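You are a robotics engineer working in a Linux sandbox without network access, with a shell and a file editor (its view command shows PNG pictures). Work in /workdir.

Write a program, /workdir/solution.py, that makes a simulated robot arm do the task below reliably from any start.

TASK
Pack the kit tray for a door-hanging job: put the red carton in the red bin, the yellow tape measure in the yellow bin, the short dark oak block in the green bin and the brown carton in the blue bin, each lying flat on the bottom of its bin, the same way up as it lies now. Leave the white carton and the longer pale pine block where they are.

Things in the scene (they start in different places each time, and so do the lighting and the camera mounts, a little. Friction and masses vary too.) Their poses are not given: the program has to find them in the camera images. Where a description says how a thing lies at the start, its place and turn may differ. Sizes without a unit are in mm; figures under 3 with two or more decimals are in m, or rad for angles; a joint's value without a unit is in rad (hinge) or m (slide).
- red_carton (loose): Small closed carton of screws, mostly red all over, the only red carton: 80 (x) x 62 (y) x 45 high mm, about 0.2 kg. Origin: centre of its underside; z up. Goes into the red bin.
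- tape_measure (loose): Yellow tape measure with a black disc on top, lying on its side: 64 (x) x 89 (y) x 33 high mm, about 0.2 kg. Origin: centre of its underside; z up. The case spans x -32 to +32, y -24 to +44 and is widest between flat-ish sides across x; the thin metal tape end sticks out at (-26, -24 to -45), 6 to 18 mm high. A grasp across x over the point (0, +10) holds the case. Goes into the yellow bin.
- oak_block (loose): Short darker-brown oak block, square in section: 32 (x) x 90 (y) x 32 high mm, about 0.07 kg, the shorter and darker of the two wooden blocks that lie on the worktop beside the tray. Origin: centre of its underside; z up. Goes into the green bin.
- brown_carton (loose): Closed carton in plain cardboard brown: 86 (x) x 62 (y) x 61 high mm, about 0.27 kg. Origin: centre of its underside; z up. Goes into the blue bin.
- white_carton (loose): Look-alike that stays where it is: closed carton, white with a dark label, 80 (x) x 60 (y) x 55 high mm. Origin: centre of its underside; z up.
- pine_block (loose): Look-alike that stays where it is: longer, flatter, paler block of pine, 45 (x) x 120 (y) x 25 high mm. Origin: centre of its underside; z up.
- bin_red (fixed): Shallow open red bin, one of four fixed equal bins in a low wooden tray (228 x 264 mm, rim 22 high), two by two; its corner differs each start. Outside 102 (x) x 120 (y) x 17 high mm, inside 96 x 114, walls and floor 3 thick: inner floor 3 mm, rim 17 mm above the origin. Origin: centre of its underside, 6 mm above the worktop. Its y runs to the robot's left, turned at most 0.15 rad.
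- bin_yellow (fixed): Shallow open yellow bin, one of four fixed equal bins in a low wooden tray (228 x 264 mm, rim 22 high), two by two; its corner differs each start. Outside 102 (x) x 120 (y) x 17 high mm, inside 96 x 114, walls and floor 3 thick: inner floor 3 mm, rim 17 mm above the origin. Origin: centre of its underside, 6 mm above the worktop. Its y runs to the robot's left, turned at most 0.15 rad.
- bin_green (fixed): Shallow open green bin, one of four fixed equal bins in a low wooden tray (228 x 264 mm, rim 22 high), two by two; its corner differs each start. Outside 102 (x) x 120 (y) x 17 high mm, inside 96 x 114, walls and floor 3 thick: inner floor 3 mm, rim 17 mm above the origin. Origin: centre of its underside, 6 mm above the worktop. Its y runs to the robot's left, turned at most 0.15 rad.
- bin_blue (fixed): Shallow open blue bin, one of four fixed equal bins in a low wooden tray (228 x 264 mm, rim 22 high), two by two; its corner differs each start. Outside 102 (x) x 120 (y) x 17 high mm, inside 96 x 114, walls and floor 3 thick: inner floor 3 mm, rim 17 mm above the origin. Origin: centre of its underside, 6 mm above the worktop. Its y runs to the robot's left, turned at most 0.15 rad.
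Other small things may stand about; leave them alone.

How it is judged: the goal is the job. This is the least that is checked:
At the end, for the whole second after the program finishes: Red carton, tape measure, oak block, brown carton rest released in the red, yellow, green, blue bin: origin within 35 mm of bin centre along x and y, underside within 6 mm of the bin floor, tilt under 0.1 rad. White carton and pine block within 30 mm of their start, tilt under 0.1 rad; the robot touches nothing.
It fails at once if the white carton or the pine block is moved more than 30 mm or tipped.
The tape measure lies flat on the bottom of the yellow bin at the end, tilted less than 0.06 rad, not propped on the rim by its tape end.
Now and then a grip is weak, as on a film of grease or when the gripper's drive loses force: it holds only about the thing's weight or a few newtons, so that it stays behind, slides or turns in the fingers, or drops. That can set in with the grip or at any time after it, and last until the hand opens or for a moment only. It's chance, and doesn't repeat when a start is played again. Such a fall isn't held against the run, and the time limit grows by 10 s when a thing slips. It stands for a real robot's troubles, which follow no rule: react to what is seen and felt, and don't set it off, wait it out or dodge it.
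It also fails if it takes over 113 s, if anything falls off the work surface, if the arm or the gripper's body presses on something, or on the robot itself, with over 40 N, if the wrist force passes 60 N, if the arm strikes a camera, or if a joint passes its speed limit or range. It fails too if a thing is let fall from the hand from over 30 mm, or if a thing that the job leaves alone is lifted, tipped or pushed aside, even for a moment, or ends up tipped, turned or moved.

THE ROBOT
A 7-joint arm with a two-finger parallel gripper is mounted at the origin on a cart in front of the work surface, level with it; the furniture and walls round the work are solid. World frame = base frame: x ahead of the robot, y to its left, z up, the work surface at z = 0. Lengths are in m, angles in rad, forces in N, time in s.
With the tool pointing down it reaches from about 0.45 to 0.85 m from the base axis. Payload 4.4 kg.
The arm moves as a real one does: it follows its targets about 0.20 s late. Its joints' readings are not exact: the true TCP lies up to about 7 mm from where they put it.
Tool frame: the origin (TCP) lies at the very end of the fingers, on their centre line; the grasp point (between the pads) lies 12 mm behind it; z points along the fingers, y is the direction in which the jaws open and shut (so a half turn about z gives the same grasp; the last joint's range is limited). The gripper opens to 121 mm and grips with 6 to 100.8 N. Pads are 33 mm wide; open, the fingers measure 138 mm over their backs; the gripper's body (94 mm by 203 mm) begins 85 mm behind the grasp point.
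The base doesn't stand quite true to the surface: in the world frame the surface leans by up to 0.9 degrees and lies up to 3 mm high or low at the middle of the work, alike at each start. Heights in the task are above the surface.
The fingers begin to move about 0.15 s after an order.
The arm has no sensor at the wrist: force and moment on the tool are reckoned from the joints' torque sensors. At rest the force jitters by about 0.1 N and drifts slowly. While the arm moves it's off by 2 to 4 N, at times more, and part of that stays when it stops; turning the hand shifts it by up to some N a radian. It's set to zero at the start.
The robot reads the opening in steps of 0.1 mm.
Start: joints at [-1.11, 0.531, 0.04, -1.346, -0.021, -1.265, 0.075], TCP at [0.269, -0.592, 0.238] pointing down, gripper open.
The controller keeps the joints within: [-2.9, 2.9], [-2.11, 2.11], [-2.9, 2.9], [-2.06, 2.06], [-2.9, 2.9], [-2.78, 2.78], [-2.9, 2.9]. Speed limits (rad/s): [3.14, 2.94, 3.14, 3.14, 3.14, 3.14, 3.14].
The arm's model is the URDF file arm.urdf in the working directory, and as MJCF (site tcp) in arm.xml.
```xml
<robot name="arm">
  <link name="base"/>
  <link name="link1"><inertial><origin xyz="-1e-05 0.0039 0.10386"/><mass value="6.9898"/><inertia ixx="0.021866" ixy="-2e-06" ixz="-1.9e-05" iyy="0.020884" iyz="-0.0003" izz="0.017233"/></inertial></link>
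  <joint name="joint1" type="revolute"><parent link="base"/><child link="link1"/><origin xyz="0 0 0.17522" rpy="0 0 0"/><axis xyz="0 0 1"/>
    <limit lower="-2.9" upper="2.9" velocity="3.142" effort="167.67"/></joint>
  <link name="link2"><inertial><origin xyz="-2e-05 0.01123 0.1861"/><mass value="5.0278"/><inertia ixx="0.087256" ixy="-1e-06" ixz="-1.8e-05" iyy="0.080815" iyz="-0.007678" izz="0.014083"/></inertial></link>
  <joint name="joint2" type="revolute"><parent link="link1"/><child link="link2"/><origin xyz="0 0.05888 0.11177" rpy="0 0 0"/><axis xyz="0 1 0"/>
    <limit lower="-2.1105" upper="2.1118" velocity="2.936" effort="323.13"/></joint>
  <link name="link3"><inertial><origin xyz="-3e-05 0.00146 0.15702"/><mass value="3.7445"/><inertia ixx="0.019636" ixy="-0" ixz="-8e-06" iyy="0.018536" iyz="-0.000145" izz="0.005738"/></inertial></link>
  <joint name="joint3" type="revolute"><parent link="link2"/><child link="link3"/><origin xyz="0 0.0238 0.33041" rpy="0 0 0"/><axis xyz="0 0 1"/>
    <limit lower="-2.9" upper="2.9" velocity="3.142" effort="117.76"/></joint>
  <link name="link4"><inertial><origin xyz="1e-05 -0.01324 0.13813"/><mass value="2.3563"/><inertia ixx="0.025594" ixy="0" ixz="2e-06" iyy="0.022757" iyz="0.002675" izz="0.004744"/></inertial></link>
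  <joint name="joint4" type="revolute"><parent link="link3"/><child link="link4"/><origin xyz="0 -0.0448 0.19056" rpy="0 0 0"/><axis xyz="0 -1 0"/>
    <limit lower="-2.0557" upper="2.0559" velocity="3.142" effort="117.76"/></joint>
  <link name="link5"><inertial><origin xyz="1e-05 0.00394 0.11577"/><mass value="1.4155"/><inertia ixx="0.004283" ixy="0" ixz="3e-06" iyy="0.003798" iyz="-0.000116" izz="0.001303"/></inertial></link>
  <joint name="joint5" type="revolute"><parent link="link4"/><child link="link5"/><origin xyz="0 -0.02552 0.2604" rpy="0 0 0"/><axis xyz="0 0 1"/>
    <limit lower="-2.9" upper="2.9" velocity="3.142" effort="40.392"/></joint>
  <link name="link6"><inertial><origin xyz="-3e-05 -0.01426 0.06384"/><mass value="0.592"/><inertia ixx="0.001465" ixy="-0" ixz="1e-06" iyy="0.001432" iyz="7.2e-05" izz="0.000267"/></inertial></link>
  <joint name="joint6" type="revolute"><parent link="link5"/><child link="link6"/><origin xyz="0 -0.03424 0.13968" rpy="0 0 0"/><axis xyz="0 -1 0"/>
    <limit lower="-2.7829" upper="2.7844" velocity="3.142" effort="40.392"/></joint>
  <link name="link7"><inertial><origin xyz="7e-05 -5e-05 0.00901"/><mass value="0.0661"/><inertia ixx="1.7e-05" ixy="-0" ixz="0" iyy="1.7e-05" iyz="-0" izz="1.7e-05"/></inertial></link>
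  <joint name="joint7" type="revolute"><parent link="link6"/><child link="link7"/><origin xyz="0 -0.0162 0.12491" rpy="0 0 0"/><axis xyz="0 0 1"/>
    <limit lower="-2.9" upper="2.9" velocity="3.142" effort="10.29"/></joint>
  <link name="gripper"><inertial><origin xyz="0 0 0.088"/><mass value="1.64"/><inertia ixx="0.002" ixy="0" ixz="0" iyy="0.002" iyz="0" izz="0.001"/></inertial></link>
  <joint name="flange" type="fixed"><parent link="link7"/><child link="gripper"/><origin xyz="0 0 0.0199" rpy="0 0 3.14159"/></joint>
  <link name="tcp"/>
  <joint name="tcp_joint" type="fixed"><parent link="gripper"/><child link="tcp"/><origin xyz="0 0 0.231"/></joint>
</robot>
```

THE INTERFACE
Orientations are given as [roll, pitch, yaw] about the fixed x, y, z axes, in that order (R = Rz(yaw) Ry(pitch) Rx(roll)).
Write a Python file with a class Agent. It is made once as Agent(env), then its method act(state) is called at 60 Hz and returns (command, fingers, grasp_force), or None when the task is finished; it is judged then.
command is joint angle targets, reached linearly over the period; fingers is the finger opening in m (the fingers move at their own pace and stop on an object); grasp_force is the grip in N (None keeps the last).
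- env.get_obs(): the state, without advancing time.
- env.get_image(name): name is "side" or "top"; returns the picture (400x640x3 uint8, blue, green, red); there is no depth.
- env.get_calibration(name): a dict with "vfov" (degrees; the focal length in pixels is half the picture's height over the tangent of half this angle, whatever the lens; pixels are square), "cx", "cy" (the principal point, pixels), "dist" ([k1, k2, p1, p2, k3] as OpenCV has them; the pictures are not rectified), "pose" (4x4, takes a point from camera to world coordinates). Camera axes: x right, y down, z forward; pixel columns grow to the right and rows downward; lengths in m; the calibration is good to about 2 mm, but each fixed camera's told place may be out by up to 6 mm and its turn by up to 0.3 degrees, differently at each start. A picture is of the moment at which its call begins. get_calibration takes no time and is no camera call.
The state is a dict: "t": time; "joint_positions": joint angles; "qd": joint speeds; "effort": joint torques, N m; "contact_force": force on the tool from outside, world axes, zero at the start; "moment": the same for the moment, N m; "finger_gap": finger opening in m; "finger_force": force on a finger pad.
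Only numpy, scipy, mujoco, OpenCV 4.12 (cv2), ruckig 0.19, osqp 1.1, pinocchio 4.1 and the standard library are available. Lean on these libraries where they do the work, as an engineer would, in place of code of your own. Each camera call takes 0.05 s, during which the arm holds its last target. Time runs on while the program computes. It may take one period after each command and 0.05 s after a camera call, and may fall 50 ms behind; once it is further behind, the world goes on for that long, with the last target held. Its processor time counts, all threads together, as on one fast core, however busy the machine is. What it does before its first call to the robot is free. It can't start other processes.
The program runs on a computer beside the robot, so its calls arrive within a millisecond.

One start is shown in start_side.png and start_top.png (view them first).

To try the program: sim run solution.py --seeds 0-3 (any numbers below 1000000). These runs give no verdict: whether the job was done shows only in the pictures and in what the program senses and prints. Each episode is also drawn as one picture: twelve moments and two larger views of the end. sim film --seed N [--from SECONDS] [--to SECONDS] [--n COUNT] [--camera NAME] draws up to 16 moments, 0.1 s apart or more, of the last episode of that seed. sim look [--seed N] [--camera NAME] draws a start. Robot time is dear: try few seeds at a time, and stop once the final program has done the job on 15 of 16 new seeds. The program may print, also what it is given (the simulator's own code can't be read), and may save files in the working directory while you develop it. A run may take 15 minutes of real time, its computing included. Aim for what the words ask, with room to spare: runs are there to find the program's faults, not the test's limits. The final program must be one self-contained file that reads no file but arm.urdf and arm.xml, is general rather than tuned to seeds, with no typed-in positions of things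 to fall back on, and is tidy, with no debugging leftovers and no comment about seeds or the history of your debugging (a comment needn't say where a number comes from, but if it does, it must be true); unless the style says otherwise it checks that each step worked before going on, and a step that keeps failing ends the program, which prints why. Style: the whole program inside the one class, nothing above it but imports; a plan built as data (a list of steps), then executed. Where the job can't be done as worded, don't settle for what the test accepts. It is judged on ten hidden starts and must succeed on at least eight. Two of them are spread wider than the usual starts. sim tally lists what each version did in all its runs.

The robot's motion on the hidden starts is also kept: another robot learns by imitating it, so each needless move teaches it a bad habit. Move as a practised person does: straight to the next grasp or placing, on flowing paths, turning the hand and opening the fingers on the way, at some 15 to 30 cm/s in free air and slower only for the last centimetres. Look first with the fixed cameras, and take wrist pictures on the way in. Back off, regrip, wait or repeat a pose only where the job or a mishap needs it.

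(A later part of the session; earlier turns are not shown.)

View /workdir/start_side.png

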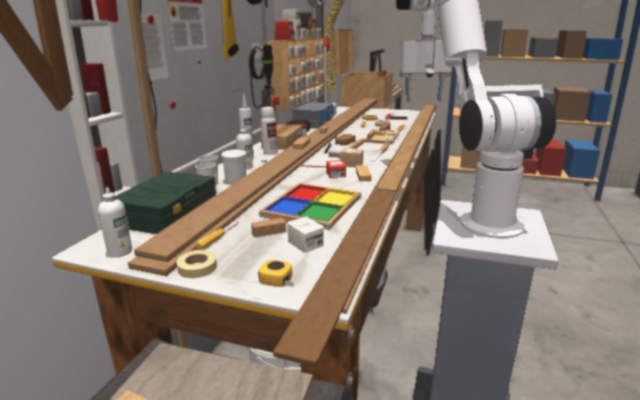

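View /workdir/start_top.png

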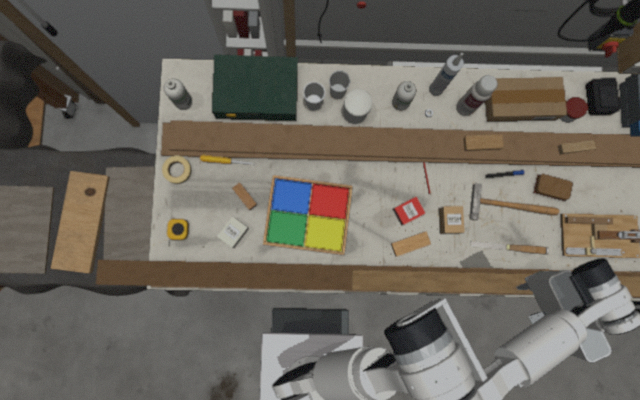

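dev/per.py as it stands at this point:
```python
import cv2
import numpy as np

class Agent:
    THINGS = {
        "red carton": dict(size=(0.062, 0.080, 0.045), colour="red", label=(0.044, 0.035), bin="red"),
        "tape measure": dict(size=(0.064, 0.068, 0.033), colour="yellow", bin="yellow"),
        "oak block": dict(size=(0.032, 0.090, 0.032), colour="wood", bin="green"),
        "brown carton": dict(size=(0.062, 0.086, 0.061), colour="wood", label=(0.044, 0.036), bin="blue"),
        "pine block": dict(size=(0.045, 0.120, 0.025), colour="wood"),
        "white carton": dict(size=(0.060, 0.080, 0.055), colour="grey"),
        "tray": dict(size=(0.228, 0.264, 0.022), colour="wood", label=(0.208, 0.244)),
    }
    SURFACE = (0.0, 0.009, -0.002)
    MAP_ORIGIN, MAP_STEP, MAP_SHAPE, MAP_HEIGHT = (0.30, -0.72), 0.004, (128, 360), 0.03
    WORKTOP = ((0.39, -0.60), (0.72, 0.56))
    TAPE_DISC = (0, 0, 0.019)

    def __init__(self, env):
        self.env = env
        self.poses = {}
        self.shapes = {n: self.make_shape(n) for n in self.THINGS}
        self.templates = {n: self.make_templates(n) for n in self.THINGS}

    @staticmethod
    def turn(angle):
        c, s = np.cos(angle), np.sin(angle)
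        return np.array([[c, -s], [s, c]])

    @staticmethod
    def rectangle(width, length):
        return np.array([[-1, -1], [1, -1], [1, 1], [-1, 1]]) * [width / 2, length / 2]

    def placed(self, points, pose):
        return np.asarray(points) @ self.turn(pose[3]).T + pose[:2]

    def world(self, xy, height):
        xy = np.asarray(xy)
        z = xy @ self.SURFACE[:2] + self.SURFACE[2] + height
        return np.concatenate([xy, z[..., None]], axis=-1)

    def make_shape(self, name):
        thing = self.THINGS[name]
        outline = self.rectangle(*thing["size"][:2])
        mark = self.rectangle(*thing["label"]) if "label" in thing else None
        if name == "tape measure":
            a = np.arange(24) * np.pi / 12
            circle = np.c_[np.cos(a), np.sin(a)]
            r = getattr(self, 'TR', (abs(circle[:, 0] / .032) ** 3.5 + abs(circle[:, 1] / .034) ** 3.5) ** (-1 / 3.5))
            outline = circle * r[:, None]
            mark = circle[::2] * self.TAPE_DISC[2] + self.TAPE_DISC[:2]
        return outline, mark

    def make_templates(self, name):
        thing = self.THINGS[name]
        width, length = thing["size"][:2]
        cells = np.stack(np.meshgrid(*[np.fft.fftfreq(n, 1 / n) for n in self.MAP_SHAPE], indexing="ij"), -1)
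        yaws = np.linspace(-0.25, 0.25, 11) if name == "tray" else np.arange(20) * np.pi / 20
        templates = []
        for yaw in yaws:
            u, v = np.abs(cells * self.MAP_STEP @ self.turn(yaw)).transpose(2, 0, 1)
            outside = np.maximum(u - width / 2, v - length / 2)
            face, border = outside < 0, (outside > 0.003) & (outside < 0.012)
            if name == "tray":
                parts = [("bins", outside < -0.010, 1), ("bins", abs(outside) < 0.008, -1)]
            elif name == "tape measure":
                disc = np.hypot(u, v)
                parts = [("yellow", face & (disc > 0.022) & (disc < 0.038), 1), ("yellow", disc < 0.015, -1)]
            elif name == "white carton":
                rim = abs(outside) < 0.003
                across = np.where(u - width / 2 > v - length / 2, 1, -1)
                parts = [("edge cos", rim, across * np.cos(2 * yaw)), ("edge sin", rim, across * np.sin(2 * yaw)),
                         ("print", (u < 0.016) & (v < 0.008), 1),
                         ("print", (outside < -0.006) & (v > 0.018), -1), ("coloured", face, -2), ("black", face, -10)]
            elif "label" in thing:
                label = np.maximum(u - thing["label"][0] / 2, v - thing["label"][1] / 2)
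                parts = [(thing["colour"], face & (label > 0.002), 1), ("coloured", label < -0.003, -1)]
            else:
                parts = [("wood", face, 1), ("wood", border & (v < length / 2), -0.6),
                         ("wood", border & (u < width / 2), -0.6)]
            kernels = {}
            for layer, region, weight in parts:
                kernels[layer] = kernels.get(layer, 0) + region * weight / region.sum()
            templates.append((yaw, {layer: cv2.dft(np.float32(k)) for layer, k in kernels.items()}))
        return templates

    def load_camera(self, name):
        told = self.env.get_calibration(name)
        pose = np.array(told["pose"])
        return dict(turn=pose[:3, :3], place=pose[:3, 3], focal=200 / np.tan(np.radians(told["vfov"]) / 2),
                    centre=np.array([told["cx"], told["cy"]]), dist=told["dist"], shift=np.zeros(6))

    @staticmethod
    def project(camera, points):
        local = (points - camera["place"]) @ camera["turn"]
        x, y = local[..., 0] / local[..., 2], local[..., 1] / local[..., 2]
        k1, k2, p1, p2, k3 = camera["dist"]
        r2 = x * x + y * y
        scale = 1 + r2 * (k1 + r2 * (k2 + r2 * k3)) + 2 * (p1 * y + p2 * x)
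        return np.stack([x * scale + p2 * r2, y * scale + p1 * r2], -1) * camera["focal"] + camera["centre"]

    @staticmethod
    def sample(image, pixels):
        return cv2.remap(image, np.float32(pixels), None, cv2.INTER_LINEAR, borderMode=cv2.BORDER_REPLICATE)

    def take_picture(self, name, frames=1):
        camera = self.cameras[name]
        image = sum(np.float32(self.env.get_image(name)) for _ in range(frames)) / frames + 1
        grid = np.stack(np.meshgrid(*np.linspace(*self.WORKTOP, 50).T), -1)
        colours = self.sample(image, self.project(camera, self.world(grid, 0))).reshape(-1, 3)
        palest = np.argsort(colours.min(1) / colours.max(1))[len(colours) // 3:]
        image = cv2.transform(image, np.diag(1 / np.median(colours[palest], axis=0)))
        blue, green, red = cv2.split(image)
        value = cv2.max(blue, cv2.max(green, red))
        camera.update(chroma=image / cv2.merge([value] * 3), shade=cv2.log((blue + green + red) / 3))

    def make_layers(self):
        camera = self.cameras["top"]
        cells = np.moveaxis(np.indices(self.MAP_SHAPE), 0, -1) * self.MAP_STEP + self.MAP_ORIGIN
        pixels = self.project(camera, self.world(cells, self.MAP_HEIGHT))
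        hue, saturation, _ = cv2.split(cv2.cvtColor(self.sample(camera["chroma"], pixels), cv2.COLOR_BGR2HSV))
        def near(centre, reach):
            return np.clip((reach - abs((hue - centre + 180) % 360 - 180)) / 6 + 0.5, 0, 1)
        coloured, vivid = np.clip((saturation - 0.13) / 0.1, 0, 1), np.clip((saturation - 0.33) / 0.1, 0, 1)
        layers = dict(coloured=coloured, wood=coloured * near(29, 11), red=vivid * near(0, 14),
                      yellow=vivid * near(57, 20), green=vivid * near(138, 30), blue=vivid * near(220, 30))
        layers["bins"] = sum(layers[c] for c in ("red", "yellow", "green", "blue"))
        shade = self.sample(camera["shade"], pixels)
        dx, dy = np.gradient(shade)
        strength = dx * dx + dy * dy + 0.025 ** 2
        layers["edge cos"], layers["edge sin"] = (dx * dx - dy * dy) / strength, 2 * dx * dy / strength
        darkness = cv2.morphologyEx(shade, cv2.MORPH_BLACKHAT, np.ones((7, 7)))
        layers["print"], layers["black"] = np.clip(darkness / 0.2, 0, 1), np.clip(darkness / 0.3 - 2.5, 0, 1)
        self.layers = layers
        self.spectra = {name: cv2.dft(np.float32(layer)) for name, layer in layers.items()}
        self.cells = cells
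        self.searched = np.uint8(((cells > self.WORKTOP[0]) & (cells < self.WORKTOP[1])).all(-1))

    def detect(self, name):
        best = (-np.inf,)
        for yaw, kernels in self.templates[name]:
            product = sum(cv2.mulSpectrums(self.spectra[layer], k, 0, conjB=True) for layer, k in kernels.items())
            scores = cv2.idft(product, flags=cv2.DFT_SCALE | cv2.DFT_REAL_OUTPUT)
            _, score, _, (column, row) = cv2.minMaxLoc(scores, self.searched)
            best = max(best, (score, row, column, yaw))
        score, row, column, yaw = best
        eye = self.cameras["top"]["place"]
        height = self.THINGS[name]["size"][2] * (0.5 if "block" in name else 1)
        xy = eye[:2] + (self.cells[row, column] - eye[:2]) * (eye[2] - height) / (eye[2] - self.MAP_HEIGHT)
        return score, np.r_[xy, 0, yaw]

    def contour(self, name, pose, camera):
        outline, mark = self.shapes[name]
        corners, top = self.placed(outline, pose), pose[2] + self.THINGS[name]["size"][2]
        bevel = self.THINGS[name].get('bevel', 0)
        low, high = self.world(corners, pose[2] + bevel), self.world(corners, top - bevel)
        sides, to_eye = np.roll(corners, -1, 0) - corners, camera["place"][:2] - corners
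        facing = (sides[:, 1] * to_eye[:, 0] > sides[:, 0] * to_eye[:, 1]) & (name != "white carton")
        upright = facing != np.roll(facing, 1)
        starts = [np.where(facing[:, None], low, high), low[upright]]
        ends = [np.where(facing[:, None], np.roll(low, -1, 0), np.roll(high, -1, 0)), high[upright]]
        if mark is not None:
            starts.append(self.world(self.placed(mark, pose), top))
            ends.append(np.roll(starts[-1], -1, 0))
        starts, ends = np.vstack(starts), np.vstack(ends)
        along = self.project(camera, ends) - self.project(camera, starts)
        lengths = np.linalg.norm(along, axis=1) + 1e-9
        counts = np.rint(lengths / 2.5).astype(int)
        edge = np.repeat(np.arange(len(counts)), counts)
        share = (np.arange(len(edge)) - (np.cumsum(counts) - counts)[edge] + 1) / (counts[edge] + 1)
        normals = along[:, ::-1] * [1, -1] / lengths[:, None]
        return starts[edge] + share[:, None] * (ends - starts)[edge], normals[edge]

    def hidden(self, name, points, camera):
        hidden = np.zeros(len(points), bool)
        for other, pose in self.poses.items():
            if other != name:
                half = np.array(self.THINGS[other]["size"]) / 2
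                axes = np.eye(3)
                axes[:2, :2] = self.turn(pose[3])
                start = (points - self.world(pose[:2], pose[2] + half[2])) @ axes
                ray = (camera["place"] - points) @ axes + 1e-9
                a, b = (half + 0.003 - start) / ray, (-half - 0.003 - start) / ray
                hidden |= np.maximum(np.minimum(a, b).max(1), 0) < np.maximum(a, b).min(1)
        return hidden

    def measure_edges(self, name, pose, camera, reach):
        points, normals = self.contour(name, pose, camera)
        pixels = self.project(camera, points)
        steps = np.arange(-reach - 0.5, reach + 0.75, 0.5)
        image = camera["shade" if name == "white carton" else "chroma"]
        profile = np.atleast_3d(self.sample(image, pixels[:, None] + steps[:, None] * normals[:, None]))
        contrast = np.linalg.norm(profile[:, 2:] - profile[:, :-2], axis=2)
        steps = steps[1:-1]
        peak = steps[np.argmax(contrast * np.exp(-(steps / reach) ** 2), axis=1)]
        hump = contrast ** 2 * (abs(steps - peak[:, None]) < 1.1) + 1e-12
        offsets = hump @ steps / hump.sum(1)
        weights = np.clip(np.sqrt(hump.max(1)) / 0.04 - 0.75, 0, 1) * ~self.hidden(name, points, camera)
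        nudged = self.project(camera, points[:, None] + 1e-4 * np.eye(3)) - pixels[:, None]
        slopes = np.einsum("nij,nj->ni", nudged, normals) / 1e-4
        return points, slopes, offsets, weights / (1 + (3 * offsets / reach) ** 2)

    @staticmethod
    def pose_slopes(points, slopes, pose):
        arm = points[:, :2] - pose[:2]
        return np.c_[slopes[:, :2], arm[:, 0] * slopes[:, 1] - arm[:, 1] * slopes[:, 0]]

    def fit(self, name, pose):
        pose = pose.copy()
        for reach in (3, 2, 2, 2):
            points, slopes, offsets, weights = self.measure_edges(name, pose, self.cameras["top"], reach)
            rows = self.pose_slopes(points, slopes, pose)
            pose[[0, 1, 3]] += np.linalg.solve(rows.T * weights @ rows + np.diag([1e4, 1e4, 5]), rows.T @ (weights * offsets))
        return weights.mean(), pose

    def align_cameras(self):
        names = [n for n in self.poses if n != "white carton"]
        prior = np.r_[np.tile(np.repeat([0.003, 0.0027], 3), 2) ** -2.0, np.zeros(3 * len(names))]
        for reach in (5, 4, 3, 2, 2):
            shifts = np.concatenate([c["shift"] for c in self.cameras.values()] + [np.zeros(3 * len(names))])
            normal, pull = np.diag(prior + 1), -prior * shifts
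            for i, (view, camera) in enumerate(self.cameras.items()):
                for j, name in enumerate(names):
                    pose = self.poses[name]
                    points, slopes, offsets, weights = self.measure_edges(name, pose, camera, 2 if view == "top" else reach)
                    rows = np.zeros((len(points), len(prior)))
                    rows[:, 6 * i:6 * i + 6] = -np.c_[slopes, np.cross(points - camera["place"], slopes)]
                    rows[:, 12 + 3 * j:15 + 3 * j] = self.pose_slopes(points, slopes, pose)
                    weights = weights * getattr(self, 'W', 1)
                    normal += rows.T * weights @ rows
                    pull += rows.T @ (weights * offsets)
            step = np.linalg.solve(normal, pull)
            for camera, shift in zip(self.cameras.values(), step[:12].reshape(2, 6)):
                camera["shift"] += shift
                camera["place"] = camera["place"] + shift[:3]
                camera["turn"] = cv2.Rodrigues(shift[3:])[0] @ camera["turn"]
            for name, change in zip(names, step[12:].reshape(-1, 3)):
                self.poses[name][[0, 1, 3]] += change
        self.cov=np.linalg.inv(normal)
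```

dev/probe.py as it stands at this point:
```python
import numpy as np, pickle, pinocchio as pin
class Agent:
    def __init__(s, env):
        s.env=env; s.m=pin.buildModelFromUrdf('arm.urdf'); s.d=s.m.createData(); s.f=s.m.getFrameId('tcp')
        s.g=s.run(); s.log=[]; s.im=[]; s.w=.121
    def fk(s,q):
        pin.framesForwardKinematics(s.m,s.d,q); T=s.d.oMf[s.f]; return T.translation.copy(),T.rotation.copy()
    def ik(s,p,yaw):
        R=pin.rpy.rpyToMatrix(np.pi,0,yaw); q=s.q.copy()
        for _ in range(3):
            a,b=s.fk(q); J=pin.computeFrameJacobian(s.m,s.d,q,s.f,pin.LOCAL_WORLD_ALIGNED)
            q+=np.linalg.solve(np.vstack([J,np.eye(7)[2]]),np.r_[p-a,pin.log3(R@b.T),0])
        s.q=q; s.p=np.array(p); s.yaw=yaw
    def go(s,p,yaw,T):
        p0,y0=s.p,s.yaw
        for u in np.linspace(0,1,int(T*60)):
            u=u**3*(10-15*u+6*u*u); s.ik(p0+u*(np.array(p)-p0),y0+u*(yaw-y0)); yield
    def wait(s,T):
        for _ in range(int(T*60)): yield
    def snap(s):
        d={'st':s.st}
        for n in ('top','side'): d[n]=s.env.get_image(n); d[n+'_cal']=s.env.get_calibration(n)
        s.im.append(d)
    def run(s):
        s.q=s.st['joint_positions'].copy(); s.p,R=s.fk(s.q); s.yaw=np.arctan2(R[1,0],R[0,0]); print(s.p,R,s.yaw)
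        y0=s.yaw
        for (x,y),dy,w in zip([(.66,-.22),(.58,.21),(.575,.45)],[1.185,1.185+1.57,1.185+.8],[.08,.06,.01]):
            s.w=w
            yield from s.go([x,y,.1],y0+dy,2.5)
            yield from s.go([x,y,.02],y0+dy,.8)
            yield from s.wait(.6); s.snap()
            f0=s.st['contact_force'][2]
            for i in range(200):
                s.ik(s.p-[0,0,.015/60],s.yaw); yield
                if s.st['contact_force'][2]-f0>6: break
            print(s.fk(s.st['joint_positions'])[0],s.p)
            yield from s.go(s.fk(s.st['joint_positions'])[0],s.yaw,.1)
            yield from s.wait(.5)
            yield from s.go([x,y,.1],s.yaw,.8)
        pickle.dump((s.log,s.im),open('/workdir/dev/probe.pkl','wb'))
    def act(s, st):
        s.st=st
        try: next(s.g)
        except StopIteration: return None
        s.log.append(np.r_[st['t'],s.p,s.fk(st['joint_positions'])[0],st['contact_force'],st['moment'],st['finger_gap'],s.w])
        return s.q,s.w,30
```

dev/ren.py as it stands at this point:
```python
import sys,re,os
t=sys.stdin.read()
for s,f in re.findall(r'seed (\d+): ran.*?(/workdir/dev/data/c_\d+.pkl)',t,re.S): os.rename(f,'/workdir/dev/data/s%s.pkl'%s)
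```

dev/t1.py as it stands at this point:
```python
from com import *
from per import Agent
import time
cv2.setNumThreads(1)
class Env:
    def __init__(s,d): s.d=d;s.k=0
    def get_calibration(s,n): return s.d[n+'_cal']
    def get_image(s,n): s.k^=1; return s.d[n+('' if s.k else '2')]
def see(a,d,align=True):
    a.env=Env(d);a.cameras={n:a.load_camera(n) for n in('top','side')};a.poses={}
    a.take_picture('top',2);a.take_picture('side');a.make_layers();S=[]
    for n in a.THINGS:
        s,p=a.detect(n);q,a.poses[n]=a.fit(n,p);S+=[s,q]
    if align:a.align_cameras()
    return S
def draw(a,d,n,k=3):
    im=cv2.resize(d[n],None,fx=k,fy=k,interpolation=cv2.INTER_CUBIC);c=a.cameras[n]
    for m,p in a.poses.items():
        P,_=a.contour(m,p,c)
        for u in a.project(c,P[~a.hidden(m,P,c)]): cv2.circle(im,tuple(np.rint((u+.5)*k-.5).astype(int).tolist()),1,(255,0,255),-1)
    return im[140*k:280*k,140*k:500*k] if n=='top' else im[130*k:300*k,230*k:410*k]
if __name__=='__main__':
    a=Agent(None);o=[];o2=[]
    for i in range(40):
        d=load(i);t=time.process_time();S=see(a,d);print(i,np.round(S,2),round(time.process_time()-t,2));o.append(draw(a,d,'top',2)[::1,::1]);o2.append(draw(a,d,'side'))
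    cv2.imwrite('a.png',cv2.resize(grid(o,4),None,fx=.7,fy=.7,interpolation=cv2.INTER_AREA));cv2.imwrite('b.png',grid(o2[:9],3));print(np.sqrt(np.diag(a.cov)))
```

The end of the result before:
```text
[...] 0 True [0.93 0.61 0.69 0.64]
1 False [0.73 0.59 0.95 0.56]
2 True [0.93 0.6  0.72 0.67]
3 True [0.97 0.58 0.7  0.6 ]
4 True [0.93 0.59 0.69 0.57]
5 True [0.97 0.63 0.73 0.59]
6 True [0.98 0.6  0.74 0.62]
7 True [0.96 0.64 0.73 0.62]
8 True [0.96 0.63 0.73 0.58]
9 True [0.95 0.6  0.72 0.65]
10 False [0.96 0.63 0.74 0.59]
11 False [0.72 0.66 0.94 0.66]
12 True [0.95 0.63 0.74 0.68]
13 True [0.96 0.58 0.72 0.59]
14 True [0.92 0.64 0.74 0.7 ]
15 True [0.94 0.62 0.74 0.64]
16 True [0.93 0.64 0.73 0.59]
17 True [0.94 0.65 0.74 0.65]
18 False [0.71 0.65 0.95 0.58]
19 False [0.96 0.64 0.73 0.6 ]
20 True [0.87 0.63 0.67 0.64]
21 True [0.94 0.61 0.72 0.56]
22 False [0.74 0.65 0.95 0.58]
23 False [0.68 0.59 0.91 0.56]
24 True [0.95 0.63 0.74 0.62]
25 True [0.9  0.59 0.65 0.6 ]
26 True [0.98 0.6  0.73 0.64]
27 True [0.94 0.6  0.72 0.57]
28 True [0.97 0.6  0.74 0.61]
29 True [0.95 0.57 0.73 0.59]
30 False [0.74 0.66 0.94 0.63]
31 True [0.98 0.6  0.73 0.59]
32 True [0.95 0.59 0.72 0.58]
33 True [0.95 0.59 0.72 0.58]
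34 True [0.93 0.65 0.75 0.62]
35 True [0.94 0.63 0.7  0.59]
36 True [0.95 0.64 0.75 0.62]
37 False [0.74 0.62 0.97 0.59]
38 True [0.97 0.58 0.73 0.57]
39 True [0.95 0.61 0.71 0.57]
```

```bash
cd /workdir/dev; export OMP_NUM_THREADS=1 OPENBLAS_NUM_THREADS=1
sed -i 's/colour="yellow", bin/colour="yellow", bevel=0.008, bin/; s/TAPE_DISC = (0, 0, 0.019)/TAPE_DISC = (0.004, 0, 0.0177)/; s/3\.5/3.7/g' per.py
cat > t4.py <<'E'
from t1 import *
a=Agent(None);o=[]
for i in (4,6,8,15,24,32,18,35):
    d=load(i);see(a,d);p=a.poses['white carton'];c=a.cameras['top']
    u=a.project(c,a.world(p[:2],.05)).astype(int);im=(d['top']/2+d['top2']/2)[u[1]-24:u[1]+24,u[0]-24:u[0]+24]
    im=cv2.resize(((im/np.median(im,(0,1))-1)*500+140).clip(0,255).astype('u1'),None,fx=8,fy=8,interpolation=cv2.INTER_CUBIC)
    for v in a.project(c,a.contour('white carton',p,c)[0]): cv2.circle(im,tuple(((v-u+24.5)*8).astype(int).tolist()),1,(255,0,255),-1)
    o.append(im)
cv2.imwrite('a.png',grid(o,4))
E
python t4.py
cat > t5.py <<'E'
from t1 import *
a=Agent(None);T='tape measure'
def marks(a):
    c=a.cameras['top'];o=[]
    for x,y in((.67,.455),(.678,-.615)):
        g=np.stack(np.meshgrid(x+np.arange(-80,80)*.001,y+np.arange(-90,90)*.001,indexing='ij'),-1)
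        o.append(a.sample(c['chroma'] if y>0 else c['shade'],a.project(c,a.world(g,.015))))
    return o
def run(al):
    G=[];SH=[]
    for i in range(40):
        see(a,load(i),False);a.poses[T]=max([a.fit(T,a.poses[T]+[0,0,0,k*np.pi/2]) for k in range(4)],key=lambda r:r[0])[1]
        if al:a.align_cameras()
        G.append(marks(a));SH.append(np.r_[a.cameras['top']['shift'],a.cameras['side']['shift']])
    E=np.array([[np.unravel_index(cv2.matchTemplate(g[k],G[0][k][30:-30,30:-30],cv2.TM_CCOEFF_NORMED).argmax(),(61,61)) for k in(0,1)] for g in G],float).reshape(40,4);E-=E.mean(0)
    print(al,getattr(a,'W',1),a.SURFACE,E.std(0),abs(E).max(0),'\n  ',(np.mean(SH,0)*1e3).round(1),(np.std(SH,0)*1e3).round(1),np.mean(np.square(SH))*1e6)
run(0)
for a.W in(.3,1,4,10):run(1)
a.W=4
for a.SURFACE in((0,.009,0),(0,.009,-.004),(-.01,.009,.0035),(.01,.009,-.0075),(0,.014,-.002),(0,.004,-.002)):run(1)
E
python t5.py
```

View /workdir/dev/a.png

```text
0 1 (0.0, 0.009, -0.002) [4.6845 4.7169 4.3237 5.0049] [ 8.575 11.275 10.175 10.275] 
   [0. 0. 0. 0. 0. 0. 0. 0. 0. 0. 0. 0.] [0. 0. 0. 0. 0. 0. 0. 0. 0. 0. 0. 0.] 0.0
1 0.3 (0.0, 0.009, -0.002) [2.5854 3.8372 3.1176 4.2213] [6.375 8.025 6.075 7.075] 
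   [ 0.6 -1.5  1.1 -2.  -0.8 -0.2 -0.6  1.5  0.9 -1.3 -0.4 -0.1] [1.  0.8 0.8 1.1 1.3 0.8 1.  0.8 1.4 1.4 0.8 1.1] 2.317748458103399
1 1 (0.0, 0.009, -0.002) [2.4875 3.5425 2.8618 3.747 ] [6.25  7.725 6.4   8.1  ] 
   [ 1.2 -2.9  3.1 -3.7 -1.4 -0.5 -1.2  2.9  2.5 -1.7 -1.2 -0.1] [1.  1.2 1.7 1.6 1.4 1.3 1.  1.2 1.8 1.6 1.2 1.4] 6.605457368478471
1 4 (0.0, 0.009, -0.002) [2.9304 3.7547 2.8892 4.2353] [ 6.25  9.05  6.55 11.25] 
   [ 2.6 -4.6  5.8 -5.3 -1.5 -1.6 -2.6  4.6  6.7 -0.4 -2.1  0. ] [1.1 1.8 2.9 2.1 1.5 1.7 1.1 1.8 3.2 2.1 2.6 1.8] 18.649177388759625
1 10 (0.0, 0.009, -0.002) [3.3689 4.337  2.8896 4.9492] [ 8.275 11.125  5.5   11.575] 
   [ 4.4 -6.1  7.2 -5.7  0.  -2.8 -4.4  6.1 10.6  1.2 -1.9 -0.1] [1.3 2.6 3.5 2.9 1.9 2.  1.3 2.6 4.9 2.7 4.  2.1] 34.919040596711206
1 4 (0, 0.009, 0) [2.8067 3.6089 2.8757 4.1587] [5.65  9.225 6.075 9.575] 
   [ 2.5 -4.4  7.3 -5.1 -1.6 -1.5 -2.5  4.4  7.7 -0.7 -2.5  0. ] [1.1 1.8 2.9 2.1 1.5 1.6 1.1 1.8 3.4 2.1 2.6 1.7] 21.125200488338567
1 4 (0, 0.009, -0.004) [2.9309 3.9464 2.8373 4.2635] [ 6.4    9.975  6.5   10.35 ] 
   [ 2.7 -4.9  4.3 -5.4 -1.4 -1.7 -2.7  4.9  5.6 -0.2 -1.8  0. ] [1.1 1.7 2.9 2.2 1.5 1.8 1.1 1.7 3.2 2.2 2.6 1.9] 16.817640719776453
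1 4 (-0.01, 0.009, 0.0035) [2.9728 3.8066 2.8805 4.3849] [6.75 9.6  6.05 9.85] 
   [ 2.1 -4.2  5.3 -4.7 -0.5 -1.4 -2.1  4.2  7.  -0.9  1.6  0.2] [1.1 1.8 2.9 2.1 1.5 1.6 1.1 1.8 3.4 2.1 2.7 1.7] 16.73909458919707
1 4 (0.01, 0.009, -0.0075) [2.9154 3.9331 2.9116 4.2154] [5.525 9.675 6.65  9.075] 
   [ 3.1 -5.1  6.4 -5.8 -2.4 -1.8 -3.1  5.1  6.3  0.  -6.  -0.2] [1.1 1.7 2.9 2.1 1.5 1.8 1.1 1.7 3.1 2.2 2.6 1.9] 23.478657827486177
1 4 (0, 0.014, -0.002) [2.7963 3.7467 2.8669 4.2124] [ 5.075 10.25   6.325  9.425] 
   [ 2.3 -3.6  6.1 -3.8 -1.1 -1.2 -2.3  3.6  8.4  2.4 -2.8 -0.3] [1.1 1.7 2.9 2.1 1.5 1.7 1.1 1.7 3.3 2.2 2.7 1.7] 19.092481235944515
1 4 (0, 0.004, -0.002) [2.9145 3.8484 2.8965 4.1587] [ 6.425  9.8    6.6   10.175] 
   [ 2.9 -5.6  5.5 -6.7 -1.8 -2.  -2.9  5.6  4.7 -3.3 -1.5  0.4] [1.1 1.8 2.9 2.1 1.5 1.7 1.1 1.8 3.2 2.1 2.6 1.8] 20.802575501372633
```

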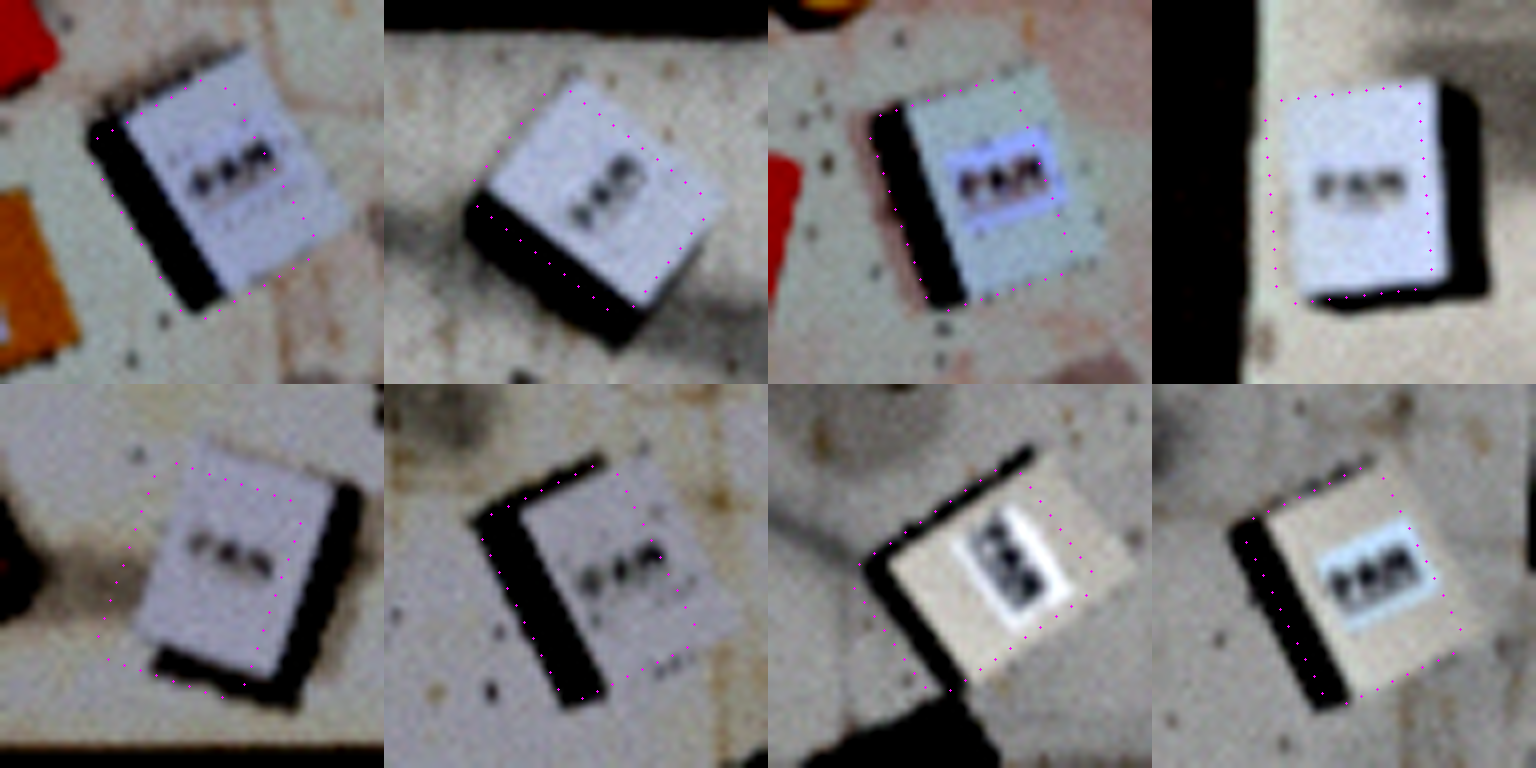

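```bash
cd /workdir/dev; export OMP_NUM_THREADS=1 OPENBLAS_NUM_THREADS=1
python - <<'E'
p=open('per.py').read().replace('class Agent','class P')
s=open('probe.py').read()
s=s.replace("for (x,y),dy,w in zip([(.66,-.22),(.58,.21),(.575,.45)],[1.185,1.185+1.57,1.185+.8],[.08,.06,.01]):","""a=P(s.env);a.cameras={n:a.load_camera(n) for n in('top','side')};a.take_picture('top',2);a.make_layers()
        for n in a.THINGS:a.poses[n]=a.detect(n)[1]
        G=np.mgrid[.44:.67:.01,-.44:.48:.01].reshape(2,-1).T;G=G[(np.hypot(*G.T)>.5)&~((G[:,0]>.58)&((G[:,1]>.36)|(abs(G[:,1]+.36)<.06)))]
        for n,p in a.poses.items(): G=G[(abs((G-p[:2])@a.turn(p[3]))-np.array(a.THINGS[n]['size'][:2])/2).max(1)>.045]
        for t in [(.66,-.25),(.45,-.3),(.66,.2),(.45,.4)]:
            x,y=G[np.hypot(*(G-t).T).argmin()];dy=1.2;w=.004""")
s=s.replace("[x,y,.02],y0+dy,.8","[x,y,.012],y0+dy,.8").replace("s.wait(.6); s.snap()","s.wait(.3)").replace("y0+dy,2.5","y0+dy,2").replace("; print(s.p,R,s.yaw)","").replace("print(s.fk(s.st['joint_positions'])[0],s.p)","print('T',*s.fk(s.st['joint_positions'])[0].round(4))").replace(">6:",">4:").replace("pickle.dump","#")
open('probe2.py','w').write(p+s)
E
cd ..; sim run dev/probe2.py --seeds 1-6 | tee dev/touch.txt
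```

```text
seed 1: ran (24.21 s, 0.19 s of it while the program computed)
  peaks (forces smoothed over 0.04 s; joint_speed as a share of its limit): {'wrist_N': 32.45, 'joint_speed': 0.28}
  printed:
    T 0.66 -0.2499 -0.0051
    T 0.45 -0.3001 -0.0054
    T 0.66 0.2001 -0.0006
    T 0.45 0.39 0.0015
seed 2: ran (24.1 s, 0.2 s of it while the program computed)
  peaks (forces smoothed over 0.04 s; joint_speed as a share of its limit): {'wrist_N': 32.44, 'joint_speed': 0.38}
  printed:
    T 0.66 -0.25 -0.0051
    T 0.45 -0.3001 -0.0054
    T 0.57 0.36 0.0011
    T 0.44 0.37 0.0013
seed 3: ran (24.15 s, 0.2 s of it while the program computed)
  peaks (forces smoothed over 0.04 s; joint_speed as a share of its limit): {'wrist_N': 33.51, 'joint_speed': 0.3}
  printed:
    T 0.62 -0.17 -0.0042
    T 0.44 -0.3001 -0.0054
    T 0.57 0.21 -0.0003
    T 0.51 0.37 0.0012
seed 4: ran (24.15 s, 0.22 s of it while the program computed)
  peaks (forces smoothed over 0.04 s; joint_speed as a share of its limit): {'wrist_N': 35.35, 'joint_speed': 0.24}
  printed:
    T 0.66 -0.25 -0.0051
    T 0.46 -0.21 -0.0044
    T 0.66 0.2001 -0.0006
    T 0.45 0.4 0.0016
seed 5: ran (24.19 s, 0.12 s of it while the program computed)
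  peaks (forces smoothed over 0.04 s; joint_speed as a share of its limit): {'wrist_N': 26.0, 'joint_speed': 0.34}
  printed:
    T 0.6701 -0.2599 -0.0053
    T 0.45 -0.41 -0.0066
    T 0.66 0.2101 -0.0005
    T 0.44 0.45 0.0021
seed 6: ran (24.21 s, 0.12 s of it while the program computed)
  peaks (forces smoothed over 0.04 s; joint_speed as a share of its limit): {'wrist_N': 31.13, 'joint_speed': 0.29}
  printed:
    T 0.5701 -0.35 -0.0061
    T 0.4399 -0.3201 -0.0056
    T 0.66 0.2001 -0.0006
    T 0.46 0.41 0.0016
seed 1 drawn, picture: /workdir/pics/film_47_1.png
seed 2 drawn, picture: /workdir/pics/film_47_2.png
seed 3 drawn, picture: /workdir/pics/film_47_3.png
seed 4 drawn, picture: /workdir/pics/film_47_4.png
seed 5 drawn, picture: /workdir/pics/film_47_5.png
seed 6 drawn, picture: /workdir/pics/film_47_6.png
6 run
```

```bash
cd /workdir/dev; export OMP_NUM_THREADS=1 OPENBLAS_NUM_THREADS=1
sed -i 's/SURFACE = .*/SURFACE = (-0.0007, 0.0100, -0.0020)/' per.py
python - <<'E'
s=open('t5.py').read()
s=s[:s.index('run(0)')].replace(";E-=E.mean(0)",";print('mean',E.mean(0));E-=E.mean(0)")
s+='''
import sys
old=Agent.load_camera
def lc(s,n):
    c=old(s,n);c['centre']=c['centre']+OFF;return c
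Agent.load_camera=lc
for OFF in(0,-.5,.5):
    print('OFF',OFF);run(0);run(1)
'''
open('t5.py','w').write(s)
E
python t5.py
```

```text
OFF 0
mean [24.575 31.725 28.15  32.35 ]
0 1 (-0.0007, 0.01, -0.002) [4.6845 4.7169 4.3506 5.1262] [ 8.575 11.275 10.15  10.35 ] 
   [0. 0. 0. 0. 0. 0. 0. 0. 0. 0. 0. 0.] [0. 0. 0. 0. 0. 0. 0. 0. 0. 0. 0. 0.] 0.0
mean [28.8   31.075 30.65  30.925]
1 1 (-0.0007, 0.01, -0.002) [2.5219 3.5664 2.8596 3.7642] [6.2   7.925 6.35  8.075] 
   [ 1.2 -2.7  3.  -3.5 -1.3 -0.4 -1.2  2.7  2.5 -1.3 -1.1 -0.2] [1.  1.2 1.7 1.6 1.4 1.3 1.  1.2 1.8 1.7 1.2 1.4] 6.084314659893514
OFF -0.5
mean [24.55  31.675 28.175 32.25 ]
0 1 (-0.0007, 0.01, -0.002) [4.6473 4.6765 4.3237 5.0037] [ 8.55  11.325 10.175 10.25 ] 
   [0. 0. 0. 0. 0. 0. 0. 0. 0. 0. 0. 0.] [0. 0. 0. 0. 0. 0. 0. 0. 0. 0. 0. 0.] 0.0
mean [28.875 31.275 30.725 31.2  ]
1 1 (-0.0007, 0.01, -0.002) [2.5513 3.5566 2.8547 3.7162] [6.125 7.725 6.275 7.8  ] 
   [ 1.3 -2.4  3.1 -3.1 -1.5 -0.8 -1.3  2.4  3.  -2.  -1.3  0.1] [1.  1.2 1.7 1.6 1.4 1.3 1.  1.2 1.8 1.6 1.2 1.4] 6.249626059222057
OFF 0.5
mean [24.625 31.725 28.225 32.175]
0 1 (-0.0007, 0.01, -0.002) [4.71   4.7169 4.3846 5.1083] [ 8.625 11.275 10.225 10.175] 
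   [0. 0. 0. 0. 0. 0. 0. 0. 0. 0. 0. 0.] [0. 0. 0. 0. 0. 0. 0. 0. 0. 0. 0. 0.] 0.0
mean [28.8   31.1   30.675 31.075]
1 1 (-0.0007, 0.01, -0.002) [2.5612 3.6387 2.8141 3.817 ] [6.2   7.9   6.325 8.075] 
   [ 1.1 -3.   2.9 -3.8 -1.2 -0.  -1.1  3.   2.  -0.6 -0.9 -0.4] [1.  1.2 1.7 1.6 1.4 1.3 1.  1.2 1.8 1.7 1.2 1.4] 6.107208367918181
```

```bash
cd /workdir/dev; export OMP_NUM_THREADS=1 OPENBLAS_NUM_THREADS=1
cat > t6.py <<'E'
from t1 import *
from collections import defaultdict
a=Agent(None);T='tape measure';R=defaultdict(list);X=defaultdict(list)
def onplane(c,uv,P):
    P=P.copy()
    for _ in range(3):
        J=(a.project(c,P+1e-4*np.eye(3)[:2])-a.project(c,P)).T/1e-4;P[:2]+=np.linalg.solve(J,uv-a.project(c,P))
    return P[:2]
for i in range(40):
    see(a,load(i),False);a.poses[T]=max([a.fit(T,a.poses[T]+[0,0,0,k*np.pi/2]) for k in range(4)],key=lambda r:r[0])[1];a.align_cameras()
    for n,p in a.poses.items():
        if 'white' in n: continue
        h=a.THINGS[n]['size'][2];C=a.world(p[:2],h/2);row=[*p[:2]]
        for v,c in a.cameras.items():
            P,sl,off,w=a.measure_edges(n,p,c,2);sg=np.sign(((P-C)*sl).sum(1))
            z=P[:,2]-a.world(P[:,:2],0)[:,2];inner=(abs((P[:,:2]-p[:2])@a.turn(p[3]))-np.array(a.THINGS[n]['size'][:2])/2).max(1)<-.007
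            sg=np.where(inner,np.sign(((P-a.world(p[:2],h))*sl).sum(1)),sg)
            for k,m in dict(mark=inner,low=~inner&(z<h/2),high=~inner&(z>h/2)).items(): R[n,v,k]+=list((off*sg)[m&(w>.2)])
            row+=list((onplane(a.load_camera(v),a.project(c,C),C)-p[:2])*1e3)
        X[n].append(row)
for k,v in R.items():
    if v:print(k,np.round([np.median(v),np.std(v)],2))
for n,v in X.items():
    v=np.array(v);print(n,v[v[:,1]<0].mean(0).round(2),v[v[:,1]>0].mean(0).round(2))
E
python t6.py
```

```text
('red carton', 'top', 'mark') [0.06 0.23]
('red carton', 'top', 'low') [-0.57  0.35]
('red carton', 'top', 'high') [-0.22  0.23]
('red carton', 'side', 'mark') [0.14 0.38]
('red carton', 'side', 'low') [-0.48  0.44]
('red carton', 'side', 'high') [-0.1   0.54]
('tape measure', 'top', 'mark') [-0.01  0.25]
('tape measure', 'top', 'low') [-0.22  0.19]
('tape measure', 'top', 'high') [-0.14  0.19]
('tape measure', 'side', 'mark') [-0.49  0.64]
('tape measure', 'side', 'low') [0.07 0.67]
('tape measure', 'side', 'high') [0.53 0.67]
('oak block', 'top', 'low') [-0.42  0.32]
('oak block', 'top', 'high') [-0.45  0.31]
('oak block', 'side', 'low') [-0.6   0.34]
('oak block', 'side', 'high') [-0.37  0.41]
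('brown carton', 'top', 'mark') [0.11 0.21]
('brown carton', 'top', 'low') [-0.53  0.38]
('brown carton', 'top', 'high') [-0.17  0.25]
('brown carton', 'side', 'mark') [0.26 0.37]
('brown carton', 'side', 'low') [-0.35  0.39]
('brown carton', 'side', 'high') [-0.12  0.48]
('pine block', 'top', 'low') [-0.2   0.21]
('pine block', 'top', 'high') [-0.21  0.22]
('pine block', 'side', 'low') [-0.52  0.34]
('pine block', 'side', 'high') [-0.23  0.43]
('tray', 'top', 'mark') [-0.05  0.25]
('tray', 'top', 'low') [-0.03  0.15]
('tray', 'top', 'high') [0.06 0.16]
('tray', 'side', 'mark') [0.05 0.4 ]
('tray', 'side', 'low') [-0.6   0.34]
('tray', 'side', 'high') [-0.64  0.46]
red carton [ 0.54 -0.3  -3.39  8.   -3.13 10.9 ] [ 0.51  0.33 -3.78  9.17 -2.46  5.2 ]
tape measure [ 0.52 -0.3  -4.14  9.87 -2.23 10.51] [ 0.51  0.34 -3.02  6.76 -3.39  5.8 ]
oak block [ 0.49 -0.31 -3.64  9.12 -1.85 10.51] [ 0.54  0.32 -3.54  7.49 -3.36  5.44]
brown carton [ 0.56 -0.3  -3.59  8.97 -3.62 13.48] [ 0.54  0.29 -3.87  7.76 -2.56  4.72]
pine block [ 0.51 -0.37 -2.83  9.59 -3.46 11.55] [ 0.52  0.32 -4.06  7.46 -2.05  5.44]
tray [ 0.55 -0.04 -3.68  8.69 -2.97  8.56] [ 0.54  0.04 -3.62  7.61 -3.12  7.85]
```

```bash
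cd /workdir/dev; export OMP_NUM_THREADS=1 OPENBLAS_NUM_THREADS=1
python - <<'E'
s=open('per.py').read()
s=s.replace("        if mark is not None:\n","        outer = sum(map(len, starts))\n        if mark is not None:\n")
s=s.replace("(ends - starts)[edge], normals[edge]","(ends - starts)[edge], normals[edge], edge < outer")
s=s.replace("points, normals = self.contour(name, pose, camera)","points, normals, outer = self.contour(name, pose, camera)")
s=s.replace("        nudged =","        outward = outer * np.sign(((pixels - pixels.mean(0)) * normals).sum(1))\n        offsets += outward * self.INS[int(camera['place'][2]<1)]\n        nudged =")
s=s.replace("    TAPE_DISC =","    INS=(.2,.5)\n    TAPE_DISC =")
open('per.py','w').write(s)
s=open('t1.py').read().replace("P,_=a.contour","P,*_=a.contour");open('t1.py','w').write(s)
s=open('t6.py').read().replace("for i in range(40)","""import sys
a.INS=eval(sys.argv[1]);a.W=eval(sys.argv[2]);old=Agent.load_camera
def lc(s,n):
    c=old(s,n);c['centre']=c['centre']+eval(sys.argv[3]);return c
Agent.load_camera=lc
for i in range(40)""");open('t6.py','w').write(s)
E
for p in ".2,.5 1 0" ".2,.5 1 -.5" ".25,.45 .5 0" ".35,.35 .3 0"; do (python t6.py $p | tail -6 | sed "s/^/$p /" ) & done; wait
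```

```text
.2,.5 1 -.5 red carton [ 0.53 -0.3  -1.35  2.23 -2.52  9.81] [ 0.51  0.33 -1.75  4.65 -1.38  4.78]
.2,.5 1 -.5 tape measure [ 0.51 -0.3  -1.86  3.74 -1.29  8.68] [ 0.51  0.35 -1.47  2.66 -2.58  5.72]
.2,.5 1 -.5 oak block [ 0.49 -0.31 -1.64  3.19 -1.05  9.06] [ 0.54  0.33 -1.74  3.07 -2.33  5.16]
.2,.5 1 -.5 brown carton [ 0.56 -0.3  -1.65  3.61 -3.13 12.8 ] [ 0.53  0.3  -1.71  2.9  -1.19  3.86]
.2,.5 1 -.5 pine block [ 0.5  -0.36 -0.91  3.75 -2.72 10.31] [ 0.51  0.33 -2.21  2.85 -0.99  5.06]
.2,.5 1 -.5 tray [ 0.55 -0.04 -1.12  3.67 -2.56  8.06] [ 0.54  0.04 -2.16  2.59 -1.65  6.57]
.35,.35 .3 0 red carton [ 0.53 -0.29 -0.94  2.32 -0.41  3.48] [ 0.51  0.34 -1.06  4.42 -0.06  1.32]
.35,.35 .3 0 tape measure [ 0.52 -0.29 -1.51  3.53  0.61  1.68] [ 0.51  0.35 -0.59  2.85 -1.1   2.61]
.35,.35 .3 0 oak block [ 0.49 -0.31 -1.36  3.21  0.64  2.31] [ 0.54  0.33 -0.83  3.16 -0.76  1.91]
.35,.35 .3 0 brown carton [ 0.56 -0.3  -1.    3.   -0.75  5.42] [ 0.54  0.3  -1.15  3.37  0.1   0.71]
.35,.35 .3 0 pine block [ 0.5  -0.36 -0.48  3.32 -0.74  2.94] [ 0.51  0.33 -1.53  3.15  0.27  1.97]
.35,.35 .3 0 tray [ 0.55 -0.04 -0.75  3.47 -0.15  1.51] [ 0.54  0.04 -1.29  2.81 -0.47  3.18]
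.2,.5 1 0 red carton [ 0.53 -0.3  -1.09  3.04 -0.7   4.44] [ 0.51  0.34 -1.22  5.59 -0.25  2.31]
.2,.5 1 0 tape measure [ 0.52 -0.29 -1.69  4.74  0.34  3.75] [ 0.51  0.35 -0.82  3.42 -1.39  3.19]
.2,.5 1 0 oak block [ 0.49 -0.31 -1.39  4.04  0.61  3.64] [ 0.54  0.33 -1.21  4.01 -1.07  2.64]
.2,.5 1 0 brown carton [ 0.56 -0.3  -1.38  4.39 -1.16  7.35] [ 0.54  0.3  -1.22  3.84  0.06  1.2 ]
.2,.5 1 0 pine block [ 0.5  -0.36 -0.71  4.59 -1.02  4.67] [ 0.51  0.33 -1.65  3.79  0.19  2.57]
.2,.5 1 0 tray [ 0.55 -0.03 -0.78  4.52 -0.99  4.11] [ 0.54  0.04 -1.72  3.44 -0.15  2.96]
.25,.45 .5 0 red carton [ 0.53 -0.29 -1.    2.55 -0.52  3.76] [ 0.51  0.34 -1.12  4.87 -0.13  1.71]
.25,.45 .5 0 tape measure [ 0.52 -0.29 -1.59  3.97  0.49  2.45] [ 0.51  0.35 -0.66  3.01 -1.2   2.8 ]
.25,.45 .5 0 oak block [ 0.49 -0.31 -1.38  3.5   0.63  2.81] [ 0.54  0.33 -0.99  3.44 -0.87  2.17]
.25,.45 .5 0 brown carton [ 0.56 -0.3  -1.16  3.53 -0.91  6.16] [ 0.53  0.3  -1.18  3.49  0.08  0.88]
.25,.45 .5 0 pine block [ 0.5  -0.36 -0.58  3.79 -0.84  3.6 ] [ 0.51  0.33 -1.59  3.34  0.24  2.19]
.25,.45 .5 0 tray [ 0.55 -0.03 -0.67  3.91 -0.83  3.34] [ 0.54  0.04 -1.59  2.9   0.01  2.33]
```

```bash
cd /workdir; cat > dev/k.py <<'E'
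import numpy as np, pinocchio as pin
np.set_printoptions(precision=2,suppress=True,linewidth=150)
m=pin.buildModelFromUrdf('arm.urdf');d=m.createData();f=m.getFrameId('tcp')
def ik(p,q3):
    q=np.array([0,.4,0,-1.8,0,-1,0.]);R=pin.rpy.rpyToMatrix(np.pi,0,0)
    for _ in range(60):
        J=pin.computeFrameJacobian(m,d,q,f,pin.LOCAL_WORLD_ALIGNED);pin.framesForwardKinematics(m,d,q);T=d.oMf[f]
        q+=.4*np.linalg.solve(np.vstack([J,np.eye(7)[2]]),np.r_[p-T.translation,pin.log3(R@T.rotation.T),q3-q[2]])
    return q
for r in(.43,.45,.47,.49,.52,.8):
    print(r,np.array([ik(np.array([r,0,.008]),a)[3] for a in(-1.2,-.8,-.4,0,.4,.8,1.2)]),ik(np.array([r,0,.008]),-.6))
E
python dev/k.py; cd dev; cat > t7.py <<'E'
from t1 import *
a=Agent(None);P=[]
for i in range(40):
    see(a,load(i));P.append(list(a.poses.values()))
P=np.array(P);print(P.min(0),P.max(0),np.sort(np.hypot(P[:,:6,0],P[:,:6,1]).ravel())[[0,1,2,3,4,5,6,7,8,-1]])
D=np.linalg.norm(P[:,:6,None,:2]-P[:,None,:6,:2],axis=-1)+np.eye(6);print(D.min(0))
E
python t7.py
```

```text
0.43 [-1.93 -1.98 -2.07 -2.18 -2.29 -2.38 -2.45] [ 0.49  0.71 -0.6  -2.02  0.68 -0.62 -0.57]
0.45 [-1.88 -1.93 -2.02 -2.13 -2.24 -2.33 -2.4 ] [ 0.48  0.73 -0.6  -1.97  0.67 -0.65 -0.55]
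0.47 [-1.83 -1.88 -1.97 -2.08 -2.19 -2.28 -2.35] [ 0.47  0.75 -0.6  -1.92  0.66 -0.68 -0.53]
0.49 [-1.78 -1.83 -1.91 -2.03 -2.14 -2.23 -2.29] [ 0.46  0.77 -0.6  -1.87  0.65 -0.71 -0.52]
0.52 [-1.7  -1.75 -1.84 -1.95 -2.06 -2.15 -2.22] [ 0.45  0.81 -0.6  -1.79  0.64 -0.75 -0.49]
0.8 [-0.8  -0.84 -0.92 -1.02 -1.14 -1.24 -1.32] [ 0.24  1.18 -0.6  -0.88  0.59 -1.22 -0.24]
[[ 0.4478 -0.4359  0.      0.3673]
 [ 0.4297 -0.4233  0.     -0.0414]
 [ 0.4204 -0.4387  0.     -0.0149]
 [ 0.4492 -0.4213  0.      0.033 ]
 [ 0.4265 -0.4418  0.     -0.0342]
 [ 0.4347 -0.4406  0.      0.5921]
 [ 0.5264 -0.0771  0.     -0.1448]] [[0.6419 0.452  0.     3.0279]
 [0.6139 0.4597 0.     2.7783]
 [0.6242 0.4635 0.     3.0545]
 [0.6397 0.4632 0.     3.0512]
 [0.6309 0.4547 0.     3.0502]
 [0.6375 0.4722 0.     2.4909]
 [0.5816 0.1188 0.     0.1342]] [0.4754 0.4831 0.4915 0.4934 0.4969 0.503  0.5143 0.5163 0.5166 0.7084]
[[1.     0.1097 0.1249 0.1036 0.1065 0.105 ]
 [0.1097 1.     0.0894 0.099  0.1088 0.1172]
 [0.1249 0.0894 1.     0.0962 0.0792 0.0927]
 [0.1036 0.099  0.0962 1.     0.115  0.1109]
 [0.1065 0.1088 0.0792 0.115  1.     0.1141]
 [0.105  0.1172 0.0927 0.1109 0.1141 1.    ]]
```

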